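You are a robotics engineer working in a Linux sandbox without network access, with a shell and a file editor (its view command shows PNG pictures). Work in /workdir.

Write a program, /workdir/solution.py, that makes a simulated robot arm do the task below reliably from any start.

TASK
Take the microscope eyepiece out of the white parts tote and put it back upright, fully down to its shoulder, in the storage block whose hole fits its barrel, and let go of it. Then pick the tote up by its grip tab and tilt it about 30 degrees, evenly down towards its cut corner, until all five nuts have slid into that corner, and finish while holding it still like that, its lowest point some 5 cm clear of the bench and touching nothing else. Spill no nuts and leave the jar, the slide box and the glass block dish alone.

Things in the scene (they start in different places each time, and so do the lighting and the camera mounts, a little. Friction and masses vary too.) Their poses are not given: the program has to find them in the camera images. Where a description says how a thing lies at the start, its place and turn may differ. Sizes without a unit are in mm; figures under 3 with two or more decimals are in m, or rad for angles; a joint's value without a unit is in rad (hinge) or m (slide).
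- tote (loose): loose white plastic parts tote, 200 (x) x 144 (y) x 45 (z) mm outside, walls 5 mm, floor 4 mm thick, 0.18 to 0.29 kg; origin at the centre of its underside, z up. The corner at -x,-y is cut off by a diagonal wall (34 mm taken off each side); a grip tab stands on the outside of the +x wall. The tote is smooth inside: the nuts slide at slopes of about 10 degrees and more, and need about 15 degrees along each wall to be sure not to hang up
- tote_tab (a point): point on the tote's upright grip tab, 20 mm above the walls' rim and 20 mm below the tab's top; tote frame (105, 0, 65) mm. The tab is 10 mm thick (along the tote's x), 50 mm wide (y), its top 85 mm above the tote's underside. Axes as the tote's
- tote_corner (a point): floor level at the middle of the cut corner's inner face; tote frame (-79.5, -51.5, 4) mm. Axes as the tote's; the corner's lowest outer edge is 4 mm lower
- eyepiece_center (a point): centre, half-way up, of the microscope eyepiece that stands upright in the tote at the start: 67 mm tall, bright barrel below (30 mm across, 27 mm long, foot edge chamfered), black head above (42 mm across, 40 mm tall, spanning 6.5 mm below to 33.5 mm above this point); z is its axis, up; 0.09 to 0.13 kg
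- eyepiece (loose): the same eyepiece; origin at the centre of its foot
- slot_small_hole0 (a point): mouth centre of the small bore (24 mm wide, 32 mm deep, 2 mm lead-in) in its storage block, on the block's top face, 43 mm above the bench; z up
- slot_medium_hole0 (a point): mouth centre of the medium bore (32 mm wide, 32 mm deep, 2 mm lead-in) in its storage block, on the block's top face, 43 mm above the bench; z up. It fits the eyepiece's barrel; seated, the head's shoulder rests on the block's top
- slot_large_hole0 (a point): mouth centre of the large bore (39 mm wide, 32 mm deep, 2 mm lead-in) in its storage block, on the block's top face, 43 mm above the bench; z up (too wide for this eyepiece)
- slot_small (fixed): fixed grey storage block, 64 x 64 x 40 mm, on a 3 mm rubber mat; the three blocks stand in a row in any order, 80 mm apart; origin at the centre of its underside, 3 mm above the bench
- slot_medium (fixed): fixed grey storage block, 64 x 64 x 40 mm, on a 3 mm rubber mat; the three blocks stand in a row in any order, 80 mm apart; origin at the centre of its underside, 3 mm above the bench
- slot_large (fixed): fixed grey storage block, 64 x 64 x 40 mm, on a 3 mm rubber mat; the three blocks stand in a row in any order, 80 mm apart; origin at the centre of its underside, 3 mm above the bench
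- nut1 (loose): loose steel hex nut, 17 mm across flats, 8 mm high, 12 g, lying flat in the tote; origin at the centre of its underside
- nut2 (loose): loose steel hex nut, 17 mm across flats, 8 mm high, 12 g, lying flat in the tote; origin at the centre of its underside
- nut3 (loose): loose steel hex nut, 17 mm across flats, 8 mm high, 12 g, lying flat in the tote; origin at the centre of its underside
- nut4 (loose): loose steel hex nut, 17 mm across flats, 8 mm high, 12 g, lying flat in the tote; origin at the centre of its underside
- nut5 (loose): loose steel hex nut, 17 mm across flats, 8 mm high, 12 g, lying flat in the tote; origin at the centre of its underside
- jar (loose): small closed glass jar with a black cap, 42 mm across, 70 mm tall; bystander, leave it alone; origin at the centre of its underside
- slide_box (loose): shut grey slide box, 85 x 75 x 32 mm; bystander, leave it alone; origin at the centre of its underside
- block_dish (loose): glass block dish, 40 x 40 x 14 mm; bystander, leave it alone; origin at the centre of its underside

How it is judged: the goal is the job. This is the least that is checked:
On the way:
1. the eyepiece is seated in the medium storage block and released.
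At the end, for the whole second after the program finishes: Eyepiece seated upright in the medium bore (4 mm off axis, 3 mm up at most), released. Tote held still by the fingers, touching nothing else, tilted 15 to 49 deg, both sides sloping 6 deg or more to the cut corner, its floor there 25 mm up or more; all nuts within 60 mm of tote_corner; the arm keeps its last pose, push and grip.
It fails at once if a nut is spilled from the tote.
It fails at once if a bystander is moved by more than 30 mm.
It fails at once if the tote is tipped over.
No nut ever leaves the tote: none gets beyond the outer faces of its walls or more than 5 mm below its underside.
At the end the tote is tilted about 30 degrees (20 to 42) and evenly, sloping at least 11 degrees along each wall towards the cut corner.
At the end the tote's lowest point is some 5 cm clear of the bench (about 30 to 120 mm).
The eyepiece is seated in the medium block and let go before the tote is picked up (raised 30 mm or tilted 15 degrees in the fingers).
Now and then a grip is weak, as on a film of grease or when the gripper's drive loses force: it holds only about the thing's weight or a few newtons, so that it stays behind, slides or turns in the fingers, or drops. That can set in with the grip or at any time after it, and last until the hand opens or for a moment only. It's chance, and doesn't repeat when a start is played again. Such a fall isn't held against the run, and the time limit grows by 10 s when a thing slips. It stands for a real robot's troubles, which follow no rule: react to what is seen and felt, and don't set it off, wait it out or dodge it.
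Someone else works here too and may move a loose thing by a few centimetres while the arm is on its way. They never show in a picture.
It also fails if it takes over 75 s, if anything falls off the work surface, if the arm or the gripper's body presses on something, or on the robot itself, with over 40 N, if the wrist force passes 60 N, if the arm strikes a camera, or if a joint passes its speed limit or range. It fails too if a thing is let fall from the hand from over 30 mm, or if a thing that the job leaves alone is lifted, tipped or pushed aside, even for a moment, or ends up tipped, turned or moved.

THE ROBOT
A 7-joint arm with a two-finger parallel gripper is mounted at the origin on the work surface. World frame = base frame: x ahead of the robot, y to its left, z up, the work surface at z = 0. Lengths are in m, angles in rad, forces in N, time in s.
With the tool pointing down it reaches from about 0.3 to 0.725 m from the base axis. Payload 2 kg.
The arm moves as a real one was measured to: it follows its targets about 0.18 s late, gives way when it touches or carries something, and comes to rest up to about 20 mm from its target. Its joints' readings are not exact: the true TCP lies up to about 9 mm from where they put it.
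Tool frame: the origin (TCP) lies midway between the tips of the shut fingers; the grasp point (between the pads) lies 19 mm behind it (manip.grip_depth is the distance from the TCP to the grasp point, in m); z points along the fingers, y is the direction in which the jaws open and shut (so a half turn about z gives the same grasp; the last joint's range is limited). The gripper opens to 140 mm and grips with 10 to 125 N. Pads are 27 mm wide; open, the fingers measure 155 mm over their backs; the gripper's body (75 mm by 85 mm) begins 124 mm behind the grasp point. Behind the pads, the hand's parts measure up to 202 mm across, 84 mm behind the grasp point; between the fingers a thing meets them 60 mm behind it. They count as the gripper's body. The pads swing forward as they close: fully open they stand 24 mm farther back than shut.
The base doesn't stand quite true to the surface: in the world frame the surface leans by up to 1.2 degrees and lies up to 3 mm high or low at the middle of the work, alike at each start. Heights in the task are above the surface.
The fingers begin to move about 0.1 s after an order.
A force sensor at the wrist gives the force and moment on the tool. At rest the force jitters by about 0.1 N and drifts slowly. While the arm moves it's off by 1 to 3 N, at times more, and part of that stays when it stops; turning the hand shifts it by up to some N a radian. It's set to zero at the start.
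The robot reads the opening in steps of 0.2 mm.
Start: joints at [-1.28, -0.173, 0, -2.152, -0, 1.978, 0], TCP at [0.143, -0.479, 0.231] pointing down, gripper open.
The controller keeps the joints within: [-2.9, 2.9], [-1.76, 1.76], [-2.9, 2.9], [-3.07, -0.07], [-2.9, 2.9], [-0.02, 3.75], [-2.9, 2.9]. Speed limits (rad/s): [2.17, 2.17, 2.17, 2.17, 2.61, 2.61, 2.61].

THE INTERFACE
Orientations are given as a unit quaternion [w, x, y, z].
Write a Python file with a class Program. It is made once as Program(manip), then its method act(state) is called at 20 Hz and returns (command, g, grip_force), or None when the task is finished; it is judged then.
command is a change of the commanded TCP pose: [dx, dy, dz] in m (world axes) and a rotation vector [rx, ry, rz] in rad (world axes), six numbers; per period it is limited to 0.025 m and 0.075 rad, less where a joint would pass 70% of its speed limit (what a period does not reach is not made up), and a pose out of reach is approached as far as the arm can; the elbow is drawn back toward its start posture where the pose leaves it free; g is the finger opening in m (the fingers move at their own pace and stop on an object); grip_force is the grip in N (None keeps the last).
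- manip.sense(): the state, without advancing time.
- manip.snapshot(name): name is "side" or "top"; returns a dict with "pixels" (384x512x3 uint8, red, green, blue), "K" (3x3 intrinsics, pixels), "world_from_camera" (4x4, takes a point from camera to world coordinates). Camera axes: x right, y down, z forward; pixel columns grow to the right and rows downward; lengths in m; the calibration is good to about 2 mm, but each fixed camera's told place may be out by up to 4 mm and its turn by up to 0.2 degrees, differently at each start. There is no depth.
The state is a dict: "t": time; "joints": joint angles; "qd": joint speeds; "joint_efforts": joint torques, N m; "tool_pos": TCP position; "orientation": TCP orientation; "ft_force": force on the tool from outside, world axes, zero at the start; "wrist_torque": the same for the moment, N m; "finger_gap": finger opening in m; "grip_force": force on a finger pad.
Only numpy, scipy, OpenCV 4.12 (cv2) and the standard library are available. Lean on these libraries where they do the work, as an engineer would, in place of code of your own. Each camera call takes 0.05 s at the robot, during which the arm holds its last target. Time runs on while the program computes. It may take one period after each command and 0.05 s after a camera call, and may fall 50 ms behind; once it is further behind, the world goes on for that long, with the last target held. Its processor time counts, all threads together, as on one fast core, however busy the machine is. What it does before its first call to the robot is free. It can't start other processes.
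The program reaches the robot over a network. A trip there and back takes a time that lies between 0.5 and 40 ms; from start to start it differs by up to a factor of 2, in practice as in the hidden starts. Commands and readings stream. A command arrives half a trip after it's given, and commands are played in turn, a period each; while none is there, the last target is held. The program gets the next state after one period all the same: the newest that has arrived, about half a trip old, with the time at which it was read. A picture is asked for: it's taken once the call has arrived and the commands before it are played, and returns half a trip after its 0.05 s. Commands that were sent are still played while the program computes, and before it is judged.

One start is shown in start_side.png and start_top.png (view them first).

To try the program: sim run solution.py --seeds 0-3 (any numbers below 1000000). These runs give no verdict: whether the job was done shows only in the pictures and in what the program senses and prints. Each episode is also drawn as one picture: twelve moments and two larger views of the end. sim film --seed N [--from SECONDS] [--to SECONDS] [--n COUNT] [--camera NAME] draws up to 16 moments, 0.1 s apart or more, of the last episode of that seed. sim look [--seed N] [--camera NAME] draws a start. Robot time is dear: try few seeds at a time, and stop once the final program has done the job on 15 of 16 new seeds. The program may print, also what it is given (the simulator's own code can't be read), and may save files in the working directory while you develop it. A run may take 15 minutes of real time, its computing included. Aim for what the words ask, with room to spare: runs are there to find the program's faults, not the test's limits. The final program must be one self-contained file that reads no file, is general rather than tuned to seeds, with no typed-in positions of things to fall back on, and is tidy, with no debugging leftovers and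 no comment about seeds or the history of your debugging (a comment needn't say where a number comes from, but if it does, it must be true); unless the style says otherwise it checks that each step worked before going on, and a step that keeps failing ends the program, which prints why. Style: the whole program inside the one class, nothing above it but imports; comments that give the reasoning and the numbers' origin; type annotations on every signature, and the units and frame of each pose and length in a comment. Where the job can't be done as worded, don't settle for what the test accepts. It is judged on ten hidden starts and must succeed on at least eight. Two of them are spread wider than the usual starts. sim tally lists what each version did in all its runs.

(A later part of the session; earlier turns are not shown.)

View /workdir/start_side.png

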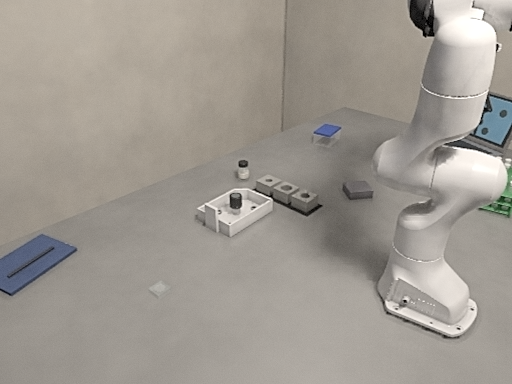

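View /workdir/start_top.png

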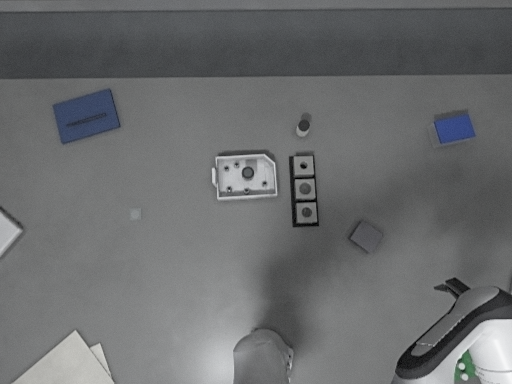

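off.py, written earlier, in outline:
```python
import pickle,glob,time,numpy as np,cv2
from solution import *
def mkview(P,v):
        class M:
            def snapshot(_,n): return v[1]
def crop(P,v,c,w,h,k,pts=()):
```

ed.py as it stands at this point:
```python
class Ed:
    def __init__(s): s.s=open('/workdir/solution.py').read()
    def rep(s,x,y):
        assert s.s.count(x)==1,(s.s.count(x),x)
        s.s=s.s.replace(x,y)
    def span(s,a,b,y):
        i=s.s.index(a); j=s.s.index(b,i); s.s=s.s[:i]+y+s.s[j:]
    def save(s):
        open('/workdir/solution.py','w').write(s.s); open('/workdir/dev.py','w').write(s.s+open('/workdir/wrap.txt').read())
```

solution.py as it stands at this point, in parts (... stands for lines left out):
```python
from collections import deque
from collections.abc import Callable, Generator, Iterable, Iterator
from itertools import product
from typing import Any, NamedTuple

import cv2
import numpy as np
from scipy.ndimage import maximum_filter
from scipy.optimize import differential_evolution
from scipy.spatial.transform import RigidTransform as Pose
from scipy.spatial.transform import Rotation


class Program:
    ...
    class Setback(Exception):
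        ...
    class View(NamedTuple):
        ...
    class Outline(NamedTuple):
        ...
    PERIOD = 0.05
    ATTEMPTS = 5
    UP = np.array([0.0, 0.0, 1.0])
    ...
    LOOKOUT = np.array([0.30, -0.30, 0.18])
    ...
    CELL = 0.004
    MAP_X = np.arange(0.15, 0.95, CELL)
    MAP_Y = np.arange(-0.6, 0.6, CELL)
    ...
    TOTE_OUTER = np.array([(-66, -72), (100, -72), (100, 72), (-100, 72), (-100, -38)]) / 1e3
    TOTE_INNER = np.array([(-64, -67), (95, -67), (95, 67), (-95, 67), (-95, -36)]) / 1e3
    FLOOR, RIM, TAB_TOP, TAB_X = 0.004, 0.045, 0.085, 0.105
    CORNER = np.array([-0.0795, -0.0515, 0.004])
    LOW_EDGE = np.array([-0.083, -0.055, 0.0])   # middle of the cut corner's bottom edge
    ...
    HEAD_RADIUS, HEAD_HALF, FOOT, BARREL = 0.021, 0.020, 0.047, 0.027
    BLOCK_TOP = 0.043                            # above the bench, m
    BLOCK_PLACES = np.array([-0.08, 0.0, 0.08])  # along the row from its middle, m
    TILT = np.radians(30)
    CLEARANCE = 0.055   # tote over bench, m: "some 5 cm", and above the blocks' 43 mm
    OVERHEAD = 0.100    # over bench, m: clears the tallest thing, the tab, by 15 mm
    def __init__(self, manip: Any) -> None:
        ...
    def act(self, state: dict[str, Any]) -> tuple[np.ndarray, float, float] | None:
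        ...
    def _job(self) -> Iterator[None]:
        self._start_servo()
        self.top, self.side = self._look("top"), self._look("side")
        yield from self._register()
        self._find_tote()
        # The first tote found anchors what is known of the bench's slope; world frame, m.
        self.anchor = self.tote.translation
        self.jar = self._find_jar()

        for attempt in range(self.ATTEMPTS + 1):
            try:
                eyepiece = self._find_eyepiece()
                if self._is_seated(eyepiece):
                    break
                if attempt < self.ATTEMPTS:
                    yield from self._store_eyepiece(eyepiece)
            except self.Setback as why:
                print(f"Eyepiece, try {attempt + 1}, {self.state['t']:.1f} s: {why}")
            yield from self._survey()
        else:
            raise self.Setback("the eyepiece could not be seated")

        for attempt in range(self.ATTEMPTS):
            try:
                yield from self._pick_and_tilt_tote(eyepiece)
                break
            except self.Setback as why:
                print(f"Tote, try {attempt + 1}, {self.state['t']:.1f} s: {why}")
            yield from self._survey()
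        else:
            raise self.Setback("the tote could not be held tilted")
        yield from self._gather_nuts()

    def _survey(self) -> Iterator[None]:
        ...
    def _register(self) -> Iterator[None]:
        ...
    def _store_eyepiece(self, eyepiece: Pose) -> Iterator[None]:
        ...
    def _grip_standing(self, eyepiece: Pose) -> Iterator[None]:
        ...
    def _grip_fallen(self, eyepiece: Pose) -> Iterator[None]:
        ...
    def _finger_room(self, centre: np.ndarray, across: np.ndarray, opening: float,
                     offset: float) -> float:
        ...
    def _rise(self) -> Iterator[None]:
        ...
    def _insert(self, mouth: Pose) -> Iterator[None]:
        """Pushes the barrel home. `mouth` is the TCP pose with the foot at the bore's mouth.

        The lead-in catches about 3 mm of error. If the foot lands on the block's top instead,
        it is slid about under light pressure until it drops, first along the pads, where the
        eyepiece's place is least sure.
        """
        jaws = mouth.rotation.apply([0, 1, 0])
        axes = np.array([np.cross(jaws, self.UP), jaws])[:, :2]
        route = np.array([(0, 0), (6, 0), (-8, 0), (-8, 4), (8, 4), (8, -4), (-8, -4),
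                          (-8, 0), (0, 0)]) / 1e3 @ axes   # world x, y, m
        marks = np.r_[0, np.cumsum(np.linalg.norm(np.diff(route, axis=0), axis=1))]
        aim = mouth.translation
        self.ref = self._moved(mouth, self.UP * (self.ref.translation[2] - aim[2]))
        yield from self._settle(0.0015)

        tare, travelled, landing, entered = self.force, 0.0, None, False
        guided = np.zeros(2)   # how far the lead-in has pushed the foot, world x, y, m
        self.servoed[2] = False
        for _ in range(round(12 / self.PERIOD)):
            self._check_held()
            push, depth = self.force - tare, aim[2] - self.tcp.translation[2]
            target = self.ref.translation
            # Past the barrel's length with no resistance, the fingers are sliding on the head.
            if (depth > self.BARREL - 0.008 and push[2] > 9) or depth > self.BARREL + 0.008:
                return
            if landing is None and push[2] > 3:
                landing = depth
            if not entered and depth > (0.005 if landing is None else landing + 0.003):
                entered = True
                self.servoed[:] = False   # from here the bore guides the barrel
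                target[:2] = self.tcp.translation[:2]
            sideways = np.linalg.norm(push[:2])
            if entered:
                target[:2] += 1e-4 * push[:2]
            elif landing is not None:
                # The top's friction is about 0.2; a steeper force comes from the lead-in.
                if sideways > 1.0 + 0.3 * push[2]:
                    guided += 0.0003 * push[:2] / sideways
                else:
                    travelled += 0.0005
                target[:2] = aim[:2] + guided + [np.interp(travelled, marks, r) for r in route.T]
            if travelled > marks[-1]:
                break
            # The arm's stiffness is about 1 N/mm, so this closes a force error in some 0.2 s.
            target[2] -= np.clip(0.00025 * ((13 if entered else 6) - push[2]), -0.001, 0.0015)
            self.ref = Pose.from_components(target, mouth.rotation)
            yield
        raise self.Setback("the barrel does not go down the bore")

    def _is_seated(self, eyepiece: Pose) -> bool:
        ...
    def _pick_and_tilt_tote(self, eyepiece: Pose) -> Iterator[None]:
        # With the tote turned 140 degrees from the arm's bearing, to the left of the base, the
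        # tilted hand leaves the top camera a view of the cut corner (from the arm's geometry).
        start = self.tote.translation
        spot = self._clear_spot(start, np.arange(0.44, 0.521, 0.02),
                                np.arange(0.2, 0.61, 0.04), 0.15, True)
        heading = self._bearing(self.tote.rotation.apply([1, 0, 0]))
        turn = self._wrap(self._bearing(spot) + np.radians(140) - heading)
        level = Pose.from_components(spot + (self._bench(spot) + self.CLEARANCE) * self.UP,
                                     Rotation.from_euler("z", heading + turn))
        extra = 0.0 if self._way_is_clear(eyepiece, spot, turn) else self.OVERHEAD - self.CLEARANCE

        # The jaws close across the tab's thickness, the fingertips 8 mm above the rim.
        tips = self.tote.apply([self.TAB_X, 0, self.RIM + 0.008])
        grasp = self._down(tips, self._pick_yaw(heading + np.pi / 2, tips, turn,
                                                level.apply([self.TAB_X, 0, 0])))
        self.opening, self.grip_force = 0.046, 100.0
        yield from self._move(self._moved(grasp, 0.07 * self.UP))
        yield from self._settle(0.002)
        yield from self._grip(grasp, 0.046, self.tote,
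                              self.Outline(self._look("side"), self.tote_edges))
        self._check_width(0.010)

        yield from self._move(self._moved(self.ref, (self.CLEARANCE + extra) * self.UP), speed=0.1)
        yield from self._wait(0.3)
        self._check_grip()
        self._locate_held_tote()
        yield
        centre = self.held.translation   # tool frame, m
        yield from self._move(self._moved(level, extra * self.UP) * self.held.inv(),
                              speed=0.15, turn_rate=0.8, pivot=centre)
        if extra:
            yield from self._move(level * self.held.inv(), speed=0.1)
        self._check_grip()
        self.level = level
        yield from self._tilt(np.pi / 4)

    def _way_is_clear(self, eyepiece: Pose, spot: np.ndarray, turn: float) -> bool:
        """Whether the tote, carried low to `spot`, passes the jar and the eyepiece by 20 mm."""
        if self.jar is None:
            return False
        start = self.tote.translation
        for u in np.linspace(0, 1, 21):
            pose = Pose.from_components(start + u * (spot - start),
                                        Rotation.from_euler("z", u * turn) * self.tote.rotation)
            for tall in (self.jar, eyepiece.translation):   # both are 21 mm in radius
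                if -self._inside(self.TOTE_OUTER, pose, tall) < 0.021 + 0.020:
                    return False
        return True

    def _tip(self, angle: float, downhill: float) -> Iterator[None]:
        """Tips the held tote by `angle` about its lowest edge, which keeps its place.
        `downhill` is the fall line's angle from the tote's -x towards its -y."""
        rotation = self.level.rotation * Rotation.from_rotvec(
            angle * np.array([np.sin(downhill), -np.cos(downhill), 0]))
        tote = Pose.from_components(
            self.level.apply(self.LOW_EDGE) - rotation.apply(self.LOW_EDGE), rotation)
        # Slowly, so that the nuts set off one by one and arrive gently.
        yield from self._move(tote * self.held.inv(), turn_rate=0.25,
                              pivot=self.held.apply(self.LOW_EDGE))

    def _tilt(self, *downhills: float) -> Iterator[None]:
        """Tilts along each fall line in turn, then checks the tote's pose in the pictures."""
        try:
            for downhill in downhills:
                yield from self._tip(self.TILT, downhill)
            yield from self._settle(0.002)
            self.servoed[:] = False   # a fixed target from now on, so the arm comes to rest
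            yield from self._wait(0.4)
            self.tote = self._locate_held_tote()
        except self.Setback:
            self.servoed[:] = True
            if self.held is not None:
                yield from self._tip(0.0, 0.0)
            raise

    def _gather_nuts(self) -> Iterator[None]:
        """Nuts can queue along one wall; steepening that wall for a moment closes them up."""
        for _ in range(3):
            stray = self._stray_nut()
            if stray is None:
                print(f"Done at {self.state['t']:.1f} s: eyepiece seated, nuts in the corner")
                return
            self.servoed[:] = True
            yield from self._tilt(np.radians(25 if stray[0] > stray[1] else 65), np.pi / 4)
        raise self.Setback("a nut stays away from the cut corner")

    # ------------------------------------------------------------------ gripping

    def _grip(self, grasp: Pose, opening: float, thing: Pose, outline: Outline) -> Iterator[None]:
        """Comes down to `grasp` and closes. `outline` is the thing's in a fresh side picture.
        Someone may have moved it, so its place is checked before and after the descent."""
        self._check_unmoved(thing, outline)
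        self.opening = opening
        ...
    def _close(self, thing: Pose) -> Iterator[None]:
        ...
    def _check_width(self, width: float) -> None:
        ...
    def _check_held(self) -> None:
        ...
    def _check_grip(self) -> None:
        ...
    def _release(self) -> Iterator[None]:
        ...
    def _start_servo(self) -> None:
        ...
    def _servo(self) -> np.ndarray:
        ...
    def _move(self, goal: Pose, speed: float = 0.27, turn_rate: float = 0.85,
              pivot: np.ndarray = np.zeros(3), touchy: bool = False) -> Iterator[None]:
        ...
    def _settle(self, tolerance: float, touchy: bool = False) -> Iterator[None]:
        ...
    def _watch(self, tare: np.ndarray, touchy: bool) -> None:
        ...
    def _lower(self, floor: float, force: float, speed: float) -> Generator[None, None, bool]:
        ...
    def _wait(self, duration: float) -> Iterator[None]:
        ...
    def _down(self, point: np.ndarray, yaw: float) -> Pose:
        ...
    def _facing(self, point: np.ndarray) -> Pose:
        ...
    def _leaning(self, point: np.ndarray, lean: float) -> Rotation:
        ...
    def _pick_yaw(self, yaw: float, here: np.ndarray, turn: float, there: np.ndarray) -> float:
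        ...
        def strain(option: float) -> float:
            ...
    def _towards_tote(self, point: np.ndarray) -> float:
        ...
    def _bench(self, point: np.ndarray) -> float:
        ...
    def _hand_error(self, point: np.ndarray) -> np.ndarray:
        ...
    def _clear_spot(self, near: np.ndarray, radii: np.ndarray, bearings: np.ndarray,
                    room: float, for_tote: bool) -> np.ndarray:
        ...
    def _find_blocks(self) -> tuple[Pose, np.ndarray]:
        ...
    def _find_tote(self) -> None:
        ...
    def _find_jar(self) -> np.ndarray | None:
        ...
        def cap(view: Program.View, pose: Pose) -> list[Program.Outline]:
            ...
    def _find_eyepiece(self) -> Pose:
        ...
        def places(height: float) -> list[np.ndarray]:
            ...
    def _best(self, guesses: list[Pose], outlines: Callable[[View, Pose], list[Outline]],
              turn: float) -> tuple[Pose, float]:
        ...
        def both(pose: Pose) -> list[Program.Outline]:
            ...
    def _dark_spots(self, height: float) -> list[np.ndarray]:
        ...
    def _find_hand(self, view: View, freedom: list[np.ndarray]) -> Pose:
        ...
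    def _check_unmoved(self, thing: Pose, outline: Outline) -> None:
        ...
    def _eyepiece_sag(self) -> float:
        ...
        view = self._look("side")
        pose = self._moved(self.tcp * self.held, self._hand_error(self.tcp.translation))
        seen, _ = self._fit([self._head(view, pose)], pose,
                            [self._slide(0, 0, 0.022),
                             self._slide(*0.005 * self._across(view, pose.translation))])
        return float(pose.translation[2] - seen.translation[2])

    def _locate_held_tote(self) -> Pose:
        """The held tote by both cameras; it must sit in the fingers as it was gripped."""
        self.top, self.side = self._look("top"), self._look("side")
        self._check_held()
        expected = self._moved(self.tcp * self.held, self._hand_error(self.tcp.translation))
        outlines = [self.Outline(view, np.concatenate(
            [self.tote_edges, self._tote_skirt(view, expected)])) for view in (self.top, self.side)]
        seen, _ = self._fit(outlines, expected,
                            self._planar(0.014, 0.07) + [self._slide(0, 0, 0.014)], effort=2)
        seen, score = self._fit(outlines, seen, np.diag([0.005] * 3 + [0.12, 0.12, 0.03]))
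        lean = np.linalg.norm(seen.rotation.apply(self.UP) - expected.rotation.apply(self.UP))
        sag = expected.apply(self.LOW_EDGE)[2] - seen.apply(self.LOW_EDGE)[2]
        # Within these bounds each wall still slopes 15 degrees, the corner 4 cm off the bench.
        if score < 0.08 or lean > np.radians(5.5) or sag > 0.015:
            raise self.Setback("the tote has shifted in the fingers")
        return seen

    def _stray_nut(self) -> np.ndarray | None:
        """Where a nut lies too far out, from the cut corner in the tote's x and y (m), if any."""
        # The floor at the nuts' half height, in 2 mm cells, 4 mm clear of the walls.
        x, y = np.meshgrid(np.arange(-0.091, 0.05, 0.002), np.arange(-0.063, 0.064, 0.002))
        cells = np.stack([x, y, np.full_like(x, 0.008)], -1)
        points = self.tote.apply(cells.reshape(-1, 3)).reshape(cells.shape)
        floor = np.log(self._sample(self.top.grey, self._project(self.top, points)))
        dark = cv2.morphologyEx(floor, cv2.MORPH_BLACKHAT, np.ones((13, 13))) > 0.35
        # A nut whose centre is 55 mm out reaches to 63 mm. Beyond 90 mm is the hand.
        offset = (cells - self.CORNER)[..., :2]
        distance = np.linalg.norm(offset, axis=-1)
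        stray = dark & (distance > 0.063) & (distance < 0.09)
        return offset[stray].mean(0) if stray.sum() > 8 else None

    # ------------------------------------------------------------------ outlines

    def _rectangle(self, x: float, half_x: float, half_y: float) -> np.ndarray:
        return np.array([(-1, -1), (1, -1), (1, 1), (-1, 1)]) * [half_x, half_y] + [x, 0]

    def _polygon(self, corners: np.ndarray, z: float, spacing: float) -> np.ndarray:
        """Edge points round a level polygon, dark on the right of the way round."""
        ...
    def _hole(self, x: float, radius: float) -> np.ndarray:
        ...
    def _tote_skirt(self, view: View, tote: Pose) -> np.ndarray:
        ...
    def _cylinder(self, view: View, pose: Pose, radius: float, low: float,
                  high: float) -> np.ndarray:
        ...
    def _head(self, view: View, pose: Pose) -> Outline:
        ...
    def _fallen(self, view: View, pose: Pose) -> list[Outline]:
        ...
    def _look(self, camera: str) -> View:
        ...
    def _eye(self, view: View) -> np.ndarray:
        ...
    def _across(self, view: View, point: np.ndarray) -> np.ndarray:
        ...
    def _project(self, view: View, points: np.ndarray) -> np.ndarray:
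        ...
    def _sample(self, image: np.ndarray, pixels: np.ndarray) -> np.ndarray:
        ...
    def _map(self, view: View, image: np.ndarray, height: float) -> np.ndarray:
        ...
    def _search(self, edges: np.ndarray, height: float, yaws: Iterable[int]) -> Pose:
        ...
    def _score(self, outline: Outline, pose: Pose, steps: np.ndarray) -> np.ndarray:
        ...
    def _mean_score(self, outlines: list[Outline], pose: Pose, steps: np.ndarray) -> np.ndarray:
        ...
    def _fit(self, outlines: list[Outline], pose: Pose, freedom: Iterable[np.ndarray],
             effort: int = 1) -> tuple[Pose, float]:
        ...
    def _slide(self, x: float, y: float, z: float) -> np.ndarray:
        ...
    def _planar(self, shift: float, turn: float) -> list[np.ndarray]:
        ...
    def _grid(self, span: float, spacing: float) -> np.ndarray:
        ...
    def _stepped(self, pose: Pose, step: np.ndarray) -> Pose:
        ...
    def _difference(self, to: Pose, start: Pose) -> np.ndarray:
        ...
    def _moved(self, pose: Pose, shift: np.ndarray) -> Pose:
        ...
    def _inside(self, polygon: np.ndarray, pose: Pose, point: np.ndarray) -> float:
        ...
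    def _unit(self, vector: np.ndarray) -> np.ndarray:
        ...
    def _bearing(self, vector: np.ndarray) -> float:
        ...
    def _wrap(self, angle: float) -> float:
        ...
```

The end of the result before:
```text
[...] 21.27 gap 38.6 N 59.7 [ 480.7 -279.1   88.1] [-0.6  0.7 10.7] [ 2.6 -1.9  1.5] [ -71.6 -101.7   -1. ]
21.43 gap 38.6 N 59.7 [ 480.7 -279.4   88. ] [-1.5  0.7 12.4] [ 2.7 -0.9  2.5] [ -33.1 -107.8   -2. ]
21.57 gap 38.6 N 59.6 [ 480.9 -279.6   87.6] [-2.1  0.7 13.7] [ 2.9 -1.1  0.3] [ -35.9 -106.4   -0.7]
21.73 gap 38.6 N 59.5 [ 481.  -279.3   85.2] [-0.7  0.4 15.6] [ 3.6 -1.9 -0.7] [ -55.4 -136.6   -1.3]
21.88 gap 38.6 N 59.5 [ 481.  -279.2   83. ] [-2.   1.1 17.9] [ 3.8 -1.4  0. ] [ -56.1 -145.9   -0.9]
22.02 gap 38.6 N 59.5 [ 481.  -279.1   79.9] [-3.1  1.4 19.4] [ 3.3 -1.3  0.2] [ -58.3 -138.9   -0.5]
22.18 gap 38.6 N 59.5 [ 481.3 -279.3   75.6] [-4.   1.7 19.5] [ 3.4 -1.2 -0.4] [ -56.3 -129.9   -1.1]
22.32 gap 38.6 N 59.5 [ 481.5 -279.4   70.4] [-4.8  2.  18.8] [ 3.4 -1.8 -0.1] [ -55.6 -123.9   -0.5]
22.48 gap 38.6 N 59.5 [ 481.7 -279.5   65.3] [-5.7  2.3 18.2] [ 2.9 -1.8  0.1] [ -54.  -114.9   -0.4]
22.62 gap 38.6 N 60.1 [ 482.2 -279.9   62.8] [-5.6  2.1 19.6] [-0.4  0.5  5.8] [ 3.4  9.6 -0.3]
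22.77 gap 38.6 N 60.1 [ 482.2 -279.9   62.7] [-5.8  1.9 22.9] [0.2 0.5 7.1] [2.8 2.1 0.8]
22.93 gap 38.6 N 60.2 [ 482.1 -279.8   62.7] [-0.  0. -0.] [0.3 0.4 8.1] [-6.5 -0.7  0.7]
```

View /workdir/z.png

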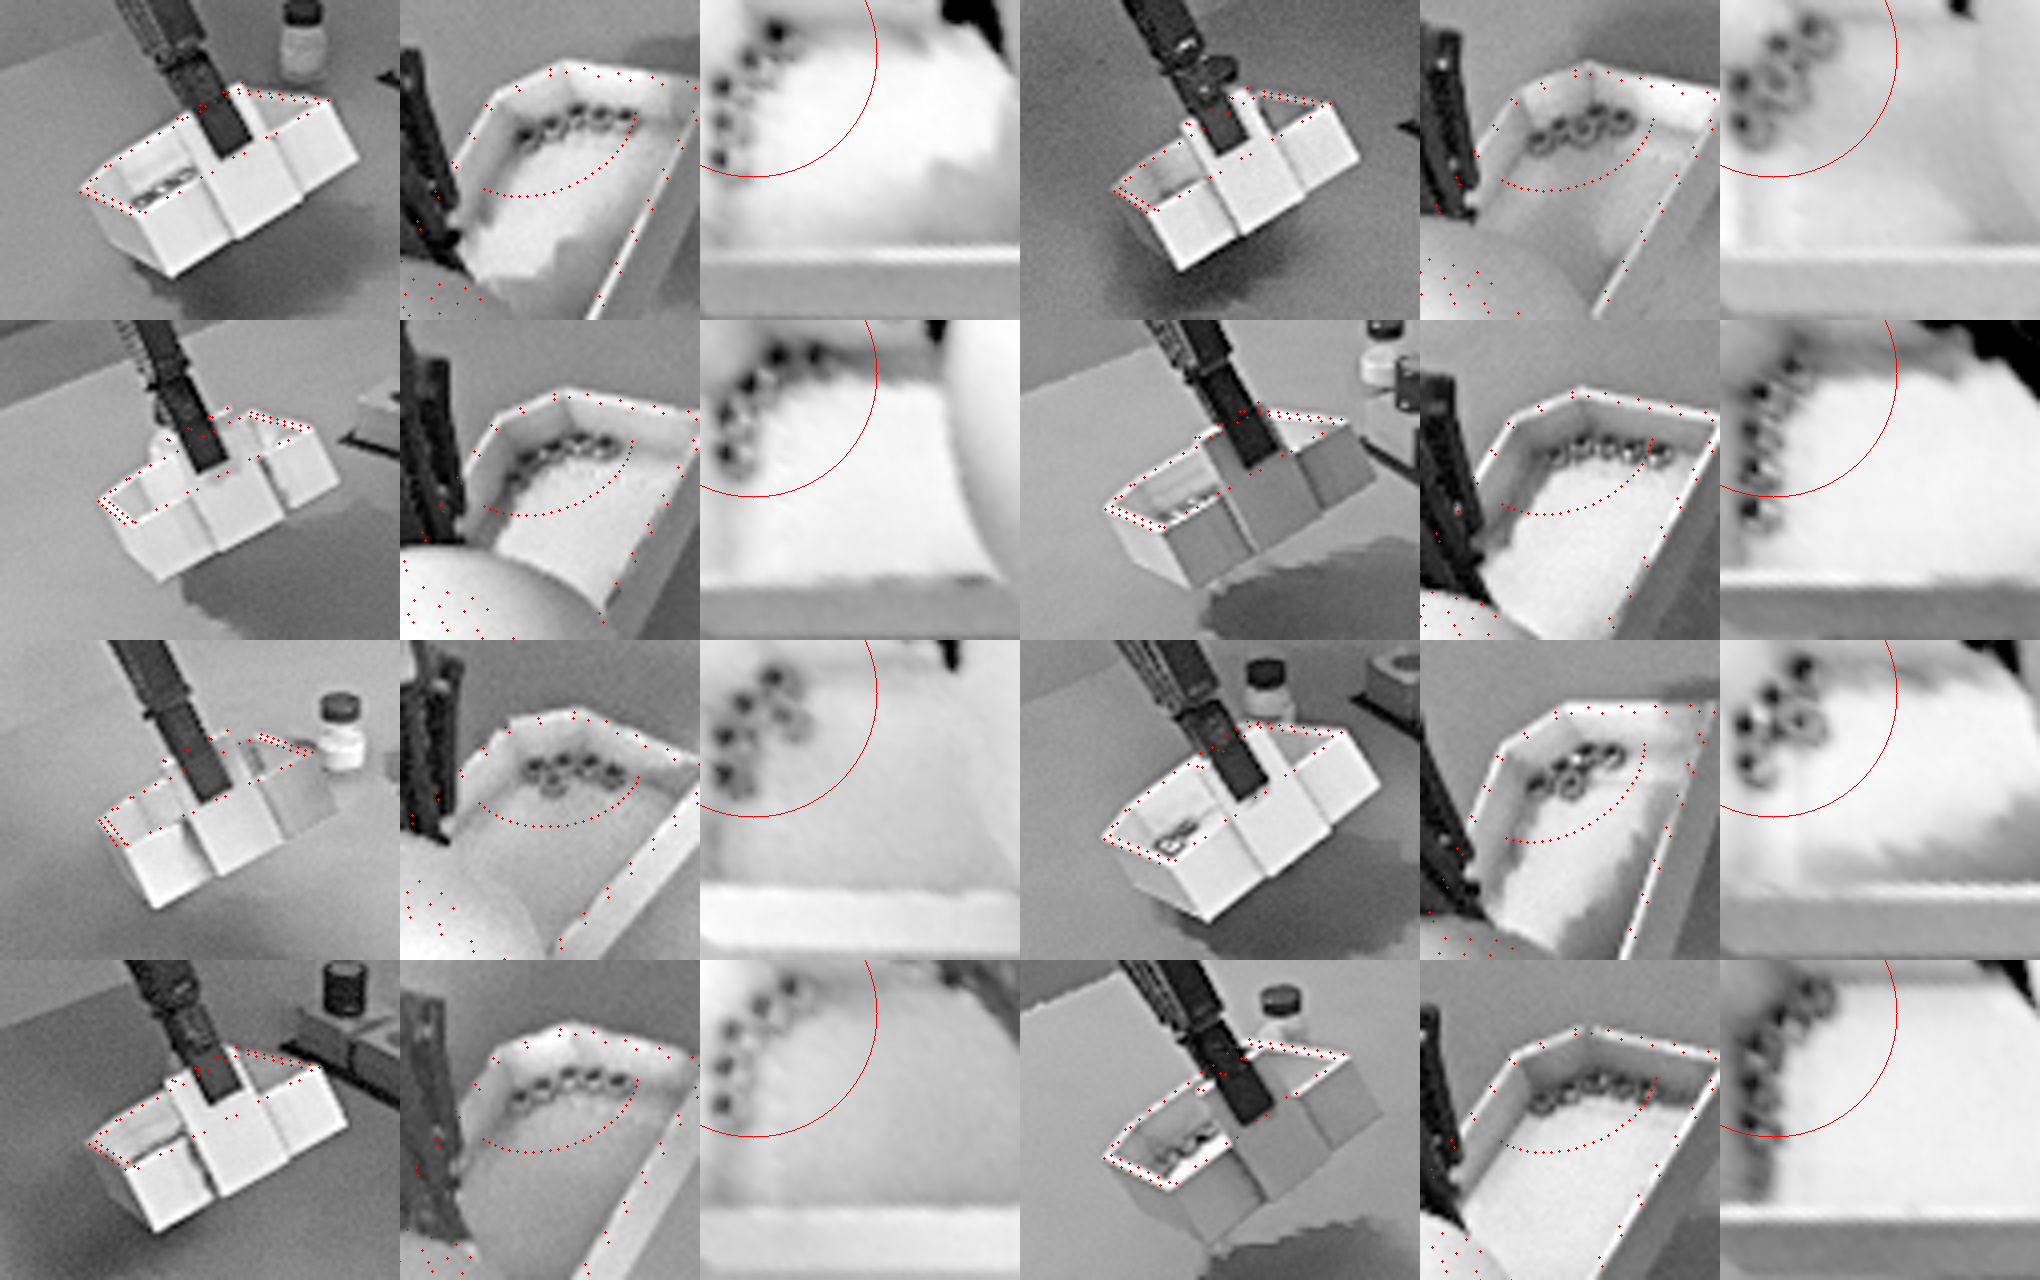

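```bash
cd /workdir; cat > a9.py <<'E'
from off import *
import sys
from scipy.ndimage import gaussian_filter
ims=[]
for f in sys.argv[1:]:
  L,V,F=pickle.load(open(f'd/{f}.pkl','rb')); P=Program(None)
  h=[x for x in F if x[0]=='_locate_held_tote']
  for x in h[3:6:2]:
    t=Pose.from_matrix(x[3]); P.shift=V[x[2]-1][3]
    P.top,P.side=mkview(P,V[x[2]-2]),mkview(P,V[x[2]-1])
    O=[P.Outline(v,np.concatenate([P.tote_edges,P._tote_skirt(v,t)])) for v in(P.top,P.side)]
    t2=t
    for k in(1,.4): t2,s=P._fit(O,t2,k*np.diag([.008]*3+[.08,.08,.08]),6)
    n=lambda t:np.degrees(np.arcsin(t.rotation.inv().apply(P.UP)[:2]))
    print(f,'%.3f %.3f'%(x[4],s),n(t),n(t2),(t2.translation-t.translation)*1e3,end=' ')
    t=t2
    X,Y=np.meshgrid(np.arange(-.11,.03,.001),np.arange(-.082,.058,.001)); c=np.stack([X,Y,0*X+.012],-1)
    fl=np.log(P._sample(P.top.grey,P._project(P.top,t.apply(c.reshape(-1,3)).reshape(c.shape))))
    xx,yy,xy=(gaussian_filter(fl,3.,order=o)*9 for o in((0,2),(2,0),(1,1)))
    b=(xx+yy)/2-np.hypot((xx-yy)/2,xy)
    pk=(b==maximum_filter(b,15))&(b>.015)&(X>-.096)&(Y>-.068)&(np.hypot(X+.0795,Y+.0515)<.08)
    o=np.argsort(-b[pk])[:8]; print(*['%d:%.2f'%(d*1e3,v) for d,v in zip(np.hypot(X+.0795,Y+.0515)[pk][o],b[pk][o])])
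    im=cv2.cvtColor(cv2.resize(np.clip((fl-fl.max()+1.6)*160,0,255).astype(np.uint8),None,fx=3,fy=3),cv2.COLOR_GRAY2BGR)
    cv2.circle(im,(92,92),180,(0,0,255)); cv2.polylines(im,[np.rint((P.TOTE_INNER+[.11,.082])*3e3).astype(np.int32)],True,(0,255,0))
    for j,i in np.argwhere(pk)[o][:5]: cv2.circle(im,(int(i*3),int(j*3)),25,(255,0,0))
    ims.append(im)
ims+=[0*ims[0]]*(-len(ims)%4)
cv2.imwrite('z.png',np.vstack([np.hstack(ims[i:i+4]) for i in range(0,len(ims),4)]))
E
python3 a9.py r8105261772 r8086119924 r8084227855 r8111142354 r8124389888 r8148158158 r8142826898 r8168108350
```

View /workdir/z.png

```text
r8105261772 0.194 0.211 [23.2 18.2] [23.3 18. ] [ 0.7 -0.5 -0.9] 16:0.24 21:0.22 55:0.18 37:0.16 5:0.15 44:0.07 16:0.05 62:0.05
r8105261772 0.189 0.215 [22.9 17.3] [23.1 17.5] [ 2.1 -1.7 -2.2] 6:0.19 54:0.18 19:0.18 37:0.17 17:0.17 24:0.09 64:0.07 43:0.07
r8086119924 0.158 0.159 [22.5 20.4] [22.4 20.4] [ 0.6 -0.1  0. ] 39:0.14 20:0.14 5:0.13 22:0.11 18:0.07 18:0.06 49:0.04 29:0.04
r8084227855 0.160 0.160 [22.5 19.9] [22.4 19.7] [-0.1  0.2  0.2] 8:0.20 43:0.18 15:0.16 33:0.14 24:0.14 33:0.07 52:0.05 20:0.03
r8111142354 0.191 0.191 [22.9 18.3] [23.  18.3] [-0.1  0.1  0.1] 69:0.20 12:0.18 10:0.13 30:0.13 48:0.11 36:0.07 57:0.06 77:0.06
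r8111142354 0.185 0.185 [22.7 17.5] [22.7 17.6] [ 0.2 -0.4 -0.2] 67:0.14 10:0.13 30:0.13 47:0.13 7:0.09 23:0.05 55:0.05 15:0.05
r8124389888 0.119 0.133 [22.5 18.3] [22.7 18.4] [-0.6 -0.9 -0.1] 27:0.18 9:0.16 11:0.15 44:0.15 19:0.07 50:0.07 22:0.06 32:0.06
r8148158158 0.220 0.232 [22.4 20.5] [22.6 20.4] [-0.5  0.2  0.1] 22:0.22 3:0.22 38:0.18 19:0.16 21:0.14 21:0.12 34:0.07 49:0.06
r8148158158 0.216 0.232 [22.5 19.7] [22.5 19.7] [-0.3 -0.3  0. ] 17:0.23 4:0.21 39:0.20 21:0.18 23:0.08 47:0.08 36:0.07 75:0.03
r8142826898 0.161 0.161 [22.4 18.7] [22.5 18.6] [ 0.1 -0.  -0.1] 48:0.17 30:0.15 22:0.14 13:0.13 5:0.12 14:0.05 25:0.04 22:0.03
r8168108350 0.245 0.245 [22.  20.6] [22.  20.5] [ 0.2 -0.  -0.1] 56:0.15 37:0.13 17:0.11 6:0.10 21:0.10 19:0.09 61:0.09 45:0.07
r8168108350 0.261 0.241 [22.7 19.5] [22.7 19.5] [ 0.  -0.1 -0. ] 36:0.14 18:0.14 56:0.11 21:0.11 31:0.08 71:0.06 5:0.06 18:0.06
```

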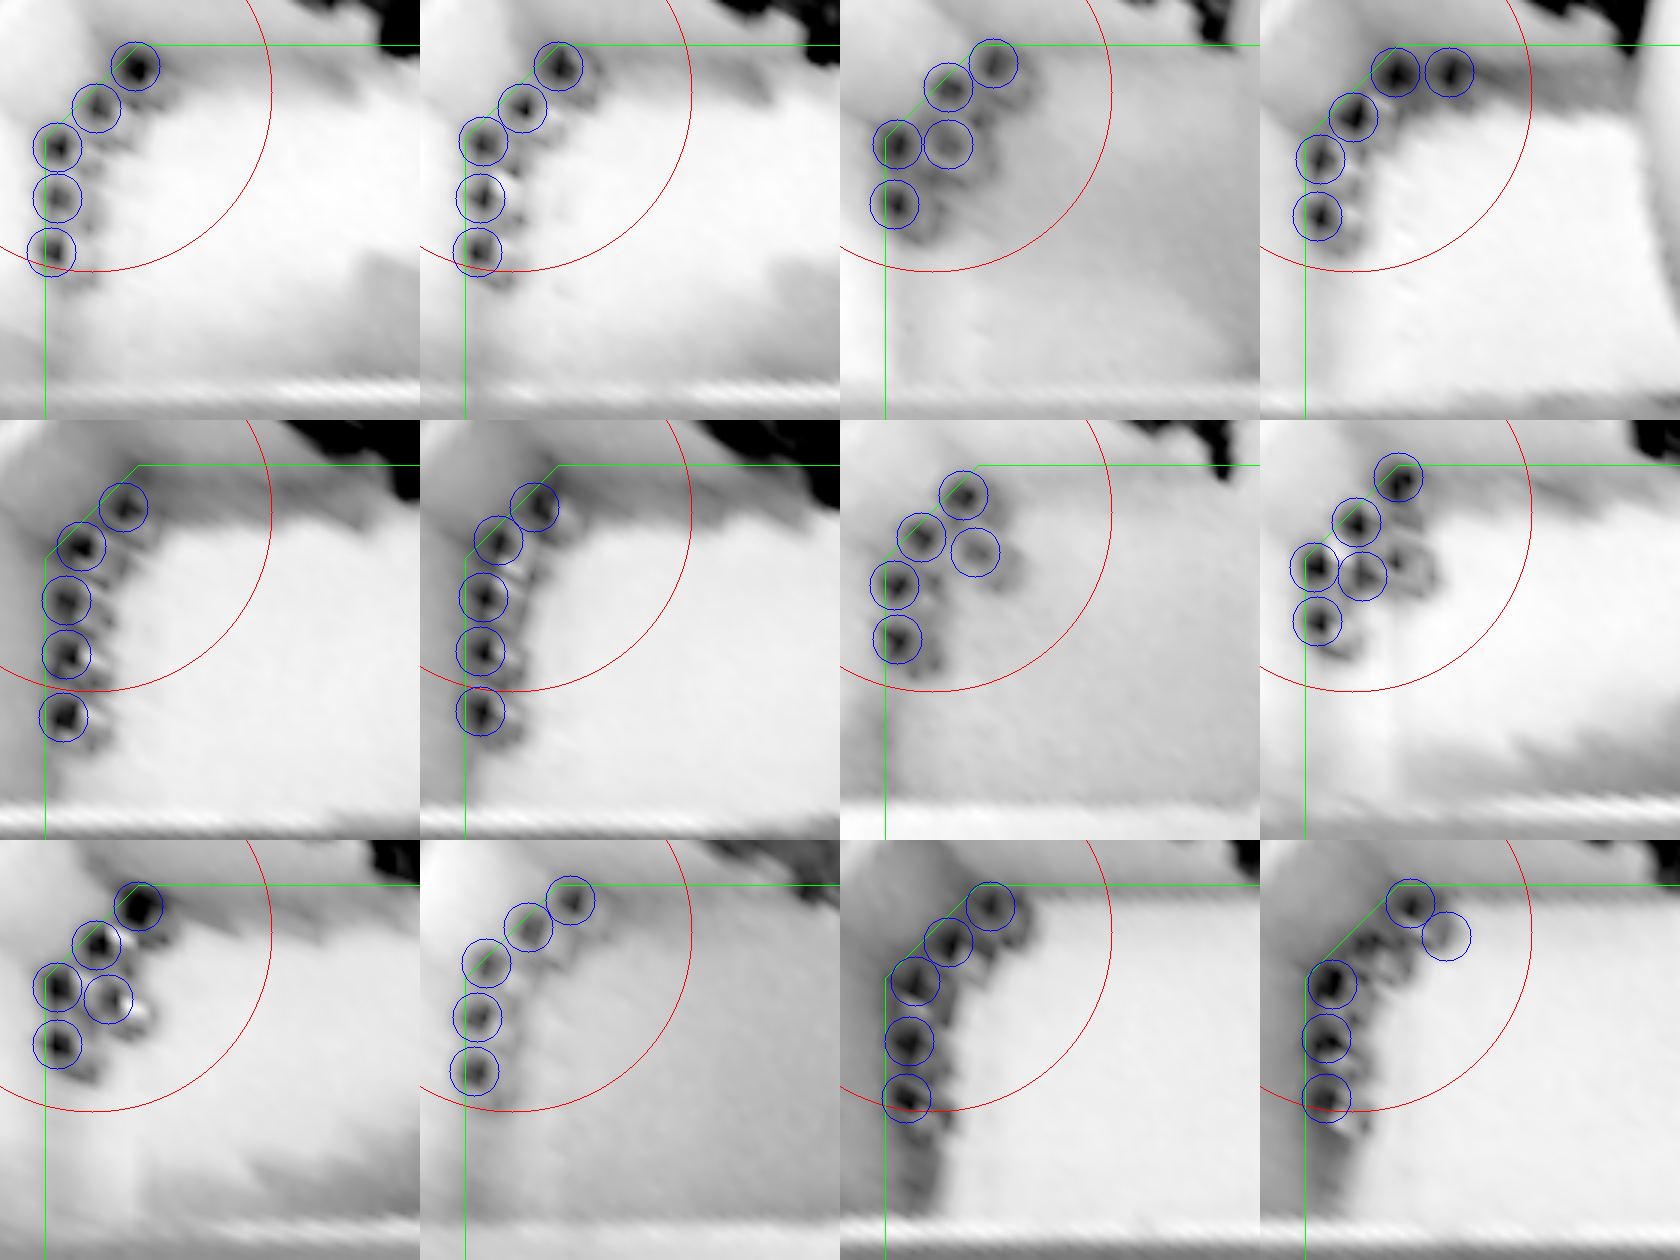

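```bash
cd /workdir; python3 - <<'E'
from ed import *
e=Ed()
e.rep("import maximum_filter","import gaussian_filter, maximum_filter")
e.span("    def _stray_nut","    # ------------------------------------------------------------------ outlines",'''    def _find_nuts(self) -> np.ndarray:
        """The nuts seen near the held tote's cut corner: tote frame, m, from that corner."""
        # The plane of the nuts' tops in 1 mm cells; beyond 80 mm from the corner is the hand.
        x, y = np.meshgrid(np.arange(-0.11, 0.02, 0.001), np.arange(-0.082, 0.045, 0.001))
        cells = np.stack([x, y, np.full_like(x, self.FLOOR + 0.008)], -1)
        points = self.tote.apply(cells.reshape(-1, 3)).reshape(cells.shape)
        image = np.log(self._sample(self.top.grey, self._project(self.top, points)))
        # A nut's hole is a dark dot. The Hessian's lesser eigenvalue is large only at dots, not
        # along walls or shadows: 0.1 to 0.25 for a nut, under 0.09 elsewhere.
        xx, yy, xy = (9 * gaussian_filter(image, 3, order) for order in ((0, 2), (2, 0), (1, 1)))
        dots = (xx + yy) / 2 - np.hypot((xx - yy) / 2, xy)
        peaks = ((dots == maximum_filter(dots, 15)) & (dots > 0.06) & (x > -0.097) & (y > -0.069)
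                 & (np.linalg.norm(cells - self.CORNER, axis=-1) < 0.08))
        nuts = cells[peaks][np.argsort(-dots[peaks])[:5]] - self.CORNER
        # The dot is the hole's far wall, some 4 mm beyond the nut's centre.
        sight = self._unit(self.tote.inv().apply(self._eye(self.top)) * [1, 1, 0])
        return (nuts + 0.004 * sight)[:, :2]

''')
e.span("    def _locate_held_tote","    def _find_nuts",'''    def _locate_held_tote(self) -> None:
        """Finds the held tote in both pictures. Small departures from where the hand should
        have it are the joints' error and are allowed for from then on; large ones are a slip."""
        self.top, self.side = self._look("top"), self._look("side")
        self._check_held()
        expected = self.tcp * self.held
        outlines = [self.Outline(view, np.concatenate(
            [self.tote_edges, self._tote_skirt(view, expected)])) for view in (self.top, self.side)]
        seen, _ = self._fit(outlines, expected,
                            self._planar(0.018, 0.06) + [self._slide(0, 0, 0.016)], effort=2)
        for span in (1.0, 0.4):
            seen, score = self._fit(outlines, seen, span * np.diag([0.008] * 3 + [0.12, 0.12, 0.04]))
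        lean = np.linalg.norm(seen.rotation.apply(self.UP) - expected.rotation.apply(self.UP))
        sag = expected.apply(self.LOW_EDGE)[2] - seen.apply(self.LOW_EDGE)[2]
        # Within these bounds each wall still slopes 15 degrees, the corner 4 cm off the bench.
        if score < 0.1 or lean > np.radians(5.5) or sag > 0.015:
            raise self.Setback("the tote has shifted in the fingers")
        self.tote, self.held = seen, self.tcp.inv() * seen

''')
e.span("    def _tip(","    # ------------------------------------------------------------------ gripping",'''    def _tip(self, angle: float, downhill: float) -> Iterator[None]:
        """Tips the held tote by `angle` about its lowest edge, which keeps its place.
        `downhill` is the fall line's angle from the tote's -x towards its -y."""
        rotation = self.level.rotation * Rotation.from_rotvec(
            angle * np.array([np.sin(downhill), -np.cos(downhill), 0]))
        tote = Pose.from_components(
            self.level.apply(self.LOW_EDGE) - rotation.apply(self.LOW_EDGE), rotation)
        # Slowly, so that the nuts set off one by one and arrive gently.
        yield from self._move(tote * self.held.inv(), speed=0.05, turn_rate=0.27,
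                              pivot=self.held.apply(self.LOW_EDGE))

    def _tilt_and_gather(self) -> Iterator[None]:
        """Tilts the held tote evenly and rocks it until the nuts lie close in the corner."""
        # Most nuts come down the long wall and would shove the first ones up the short wall,
        # so the tilt starts with the short wall the steeper.
        yield from self._tip(self.TILT, np.radians(58))
        yield from self._wait(0.5)
        self._locate_held_tote()
        yield
        # Five nuts centred on the corner reach 40 mm out. 60 are allowed; after two rockings
        # it settles for less margin.
        for allowed in (0.052, 0.052, 0.057, 0.057):
            yield from self._tip(self.TILT, np.pi / 4)
            yield from self._settle(0.002)
            self.servoed[:] = False   # a fixed target, so that the arm comes to rest
            yield from self._wait(0.3)
            self._locate_held_tote()
            nuts = self._find_nuts()
            last = max(nuts, key=np.linalg.norm, default=np.zeros(2))
            if len(nuts) == 5 and np.linalg.norm(last) < allowed:
                return
            # They queue along one wall: with the fall line almost along it, the queue moves up.
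            self.servoed[:] = True
            yield
            yield from self._tip(self.TILT, np.radians(5 if last[0] > last[1] else 85))
            yield from self._wait(0.3)
        raise self.Setback("the five nuts are not seen together in the cut corner")

''')
e.rep('''        self.level = level
        yield from self._tilt(np.pi / 4)
''','''        self.level = level
        try:
            yield from self._tilt_and_gather()
        except self.Setback:
            self.servoed[:] = True
            if self.held is not None:   # level it, to be put down
                yield from self._tip(0.0, 0.0)
            raise
''')
e.rep('''                yield from self._pick_and_tilt_tote(eyepiece)
                break
''','''                yield from self._pick_and_tilt_tote(eyepiece)
                print(f"Done at {self.state['t']:.1f} s: eyepiece seated, nuts in the corner")
                return
''')
e.rep('''        else:
            raise self.Setback("the tote could not be held tilted")
        yield from self._gather_nuts()
''','''        raise self.Setback("the tote could not be held tilted with the nuts in its corner")
''')
e.rep("(0, 0), (6, 0), (-8, 0)","(0, 0), (7, 0), (-8, 0)")
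e.rep("round(12 / self.PERIOD)","round(15 / self.PERIOD)")
e.rep('''                else:
                    travelled += 0.0005''','''                elif np.linalg.norm((target - self.tcp.translation)[:2]) < 0.0035:
                    travelled += 0.0005   # only as fast as the sticky joints follow''')
e.save()
w=open('wrap.txt').read()
a=w.index("    def _stray_nut"); b=w.index("    def act")
w=w[:a]+'''    def _find_nuts(s):
        r=super()._find_nuts(); s.n('NUTS',np.sort(np.linalg.norm(r,axis=1)*np.sign(r[:,1]-r[:,0]))*1e3,s.state['joints']); return r
    def _locate_held_tote(s):
        ex=s.tcp*s.held
        try: super()._locate_held_tote()
        finally:
            t=Pose.from_matrix(s._F[-1][3]); d=s._difference(t,ex)
            s.n('held',d[:3]*1e3,np.degrees(d[3:]),s._F[-1][4],'slopes',np.degrees(np.arcsin(t.rotation.inv().apply(s.UP)[:2])),'low',(t.apply(s.LOW_EDGE)[2]-s._bench(t.translation))*1e3)
    def _close(s,t):
        yield from super()._close(t); s.n('closed',s.held_gap*1e3,s.state['grip_force'],'q7',s.state['joints'][6])
'''+w[b:]
w=w.replace("('_locate_held_tote','_eyepiece_sag','_find_hand')","('_eyepiece_sag',)").replace("            o=super().act(st);","""            if getattr(s,'held',None) is not None and st['grip_force']<.7*s.grip_force and s._L[-1]['grip_force']>=.7*s.grip_force: s.n('!!WEAK')
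            o=super().act(st);""")
open('wrap.txt','w').write(w); e.save()
E
cat > a10.py <<'E'
from off import *
import sys
for f in sys.argv[1:]:
  L,V,F=pickle.load(open(f'd/{f}.pkl','rb')); P=Program(None)
  h=[x for x in F if x[0]=='_locate_held_tote']
  for x in h[1:4:2]:
    t=Pose.from_matrix(x[3]); P.shift=V[x[2]-1][3]; vs={'top':mkview(P,V[x[2]-2]),'side':mkview(P,V[x[2]-1])}
    P._look=lambda n:vs[n]; P._check_held=lambda:None; out=[]; o=Program._fit
    def w(*a,**k):
        r=o(P,*a,**k); P.sc=r[1]; return r
    P._fit=w; T=Pose.from_translation([.105,0,.07]); t0=time.time()
    for name,rv,d in[('ok',[0,0,0],[0,0,0]),('ok',[2,-2,2],[.008,.01,0]),('ok',[-3,1,-2],[-.01,-.008,.003]),('r+',[10,0,0],[0,0,0]),('r-',[-10,0,0],[0,0,0]),('r+',[20,0,0],[0,0,0]),('r-',[-20,0,0],[0,0,0]),('p',[0,8,0],[0,0,0]),('p',[0,15,0],[0,0,0]),('z',[0,0,0],[0,0,.025])]:
        P.tcp=t*T*Pose.from_components(d,Rotation.from_rotvec(rv,degrees=True))*T.inv(); P.held=Pose.identity()
        try: P._locate_held_tote(); out.append('%s:PASS%.2f(%.0f)'%(name,P.sc,np.degrees((P.tote.rotation*t.rotation.inv()).magnitude())))
        except P.Setback: out.append('%s:x%.2f'%(name,P.sc))
    print(*out,'%.2f'%((time.time()-t0)/10))
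E
python3 a10.py r8105261772 r8086119924 r8084227855 r8111142354 r8124389888 r8148158158 r8142826898 r8168108350
```

```text
ok:PASS0.24(0) ok:PASS0.20(1) ok:PASS0.24(0) r+:x0.25 r-:x0.24 r+:PASS0.12(23) r-:PASS0.12(20) p:x0.24 p:x0.10 z:x0.17 0.24
ok:x0.03 ok:x0.02 ok:x0.05 r+:x0.03 r-:x0.05 r+:x0.03 r-:x0.03 p:x0.03 p:x0.03 z:x0.04 0.30
ok:PASS0.22(0) ok:PASS0.22(0) ok:PASS0.22(0) r+:PASS0.21(8) r-:x0.21 r+:x0.20 r-:PASS0.14(23) p:PASS0.15(12) p:x0.15 z:x0.21 0.21
ok:x0.05 ok:x0.05 ok:x0.06 r+:x0.04 r-:x0.05 r+:x0.06 r-:x0.04 p:x0.06 p:x0.07 z:x0.06 0.27
ok:PASS0.21(0) ok:PASS0.21(0) ok:PASS0.21(0) r+:x0.19 r-:x0.20 r+:PASS0.10(20) r-:x0.12 p:x0.22 p:x0.15 z:x0.18 0.21
ok:x0.06 ok:x0.05 ok:x0.02 r+:x0.05 r-:x0.04 r+:x0.06 r-:x0.03 p:x0.03 p:x0.03 z:x0.02 0.23
ok:PASS0.16(0) ok:PASS0.16(1) ok:PASS0.16(1) r+:x0.16 r-:x0.16 r+:x0.07 r-:x0.08 p:x0.16 p:x0.08 z:x0.08 0.21
ok:x0.03 ok:x0.03 ok:x0.03 r+:x0.03 r-:x0.03 r+:x0.03 r-:x0.02 p:x0.03 p:x0.05 z:x0.03 0.25
ok:PASS0.20(0) ok:PASS0.20(0) ok:PASS0.20(0) r+:x0.20 r-:x0.20 r+:x0.12 r-:x0.09 p:x0.21 p:x0.08 z:x0.20 0.18
ok:x0.06 ok:x0.06 ok:x0.06 r+:x0.06 r-:x0.06 r+:x0.06 r-:x0.05 p:x0.04 p:x0.04 z:x0.06 0.22
ok:PASS0.28(0) ok:PASS0.28(0) ok:PASS0.29(0) r+:x0.28 r-:x0.28 r+:PASS0.17(19) r-:x0.22 p:x0.29 p:x0.14 z:x0.28 0.19
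ok:x0.05 ok:x0.05 ok:x0.06 r+:x0.06 r-:x0.05 r+:x0.05 r-:x0.06 p:x0.07 p:x0.07 z:x0.05 0.23
ok:PASS0.26(0) ok:PASS0.26(0) ok:PASS0.25(0) r+:x0.26 r-:PASS0.19(6) r+:PASS0.10(19) r-:x0.15 p:x0.20 p:x0.19 z:x0.26 0.20
ok:x0.08 ok:x0.11 ok:x0.07 r+:x0.07 r-:PASS0.10(15) r+:x0.07 r-:x0.06 p:x0.04 p:x0.06 z:x0.08 0.23
ok:PASS0.25(0) ok:PASS0.25(0) ok:PASS0.25(0) r+:x0.25 r-:PASS0.13(10) r+:x0.11 r-:PASS0.12(19) p:x0.25 p:PASS0.12(14) z:x0.09 0.19
ok:x0.06 ok:x0.05 ok:x0.06 r+:x0.07 r-:x0.04 r+:x0.07 r-:x0.04 p:x0.07 p:x0.05 z:x0.05 0.23
```

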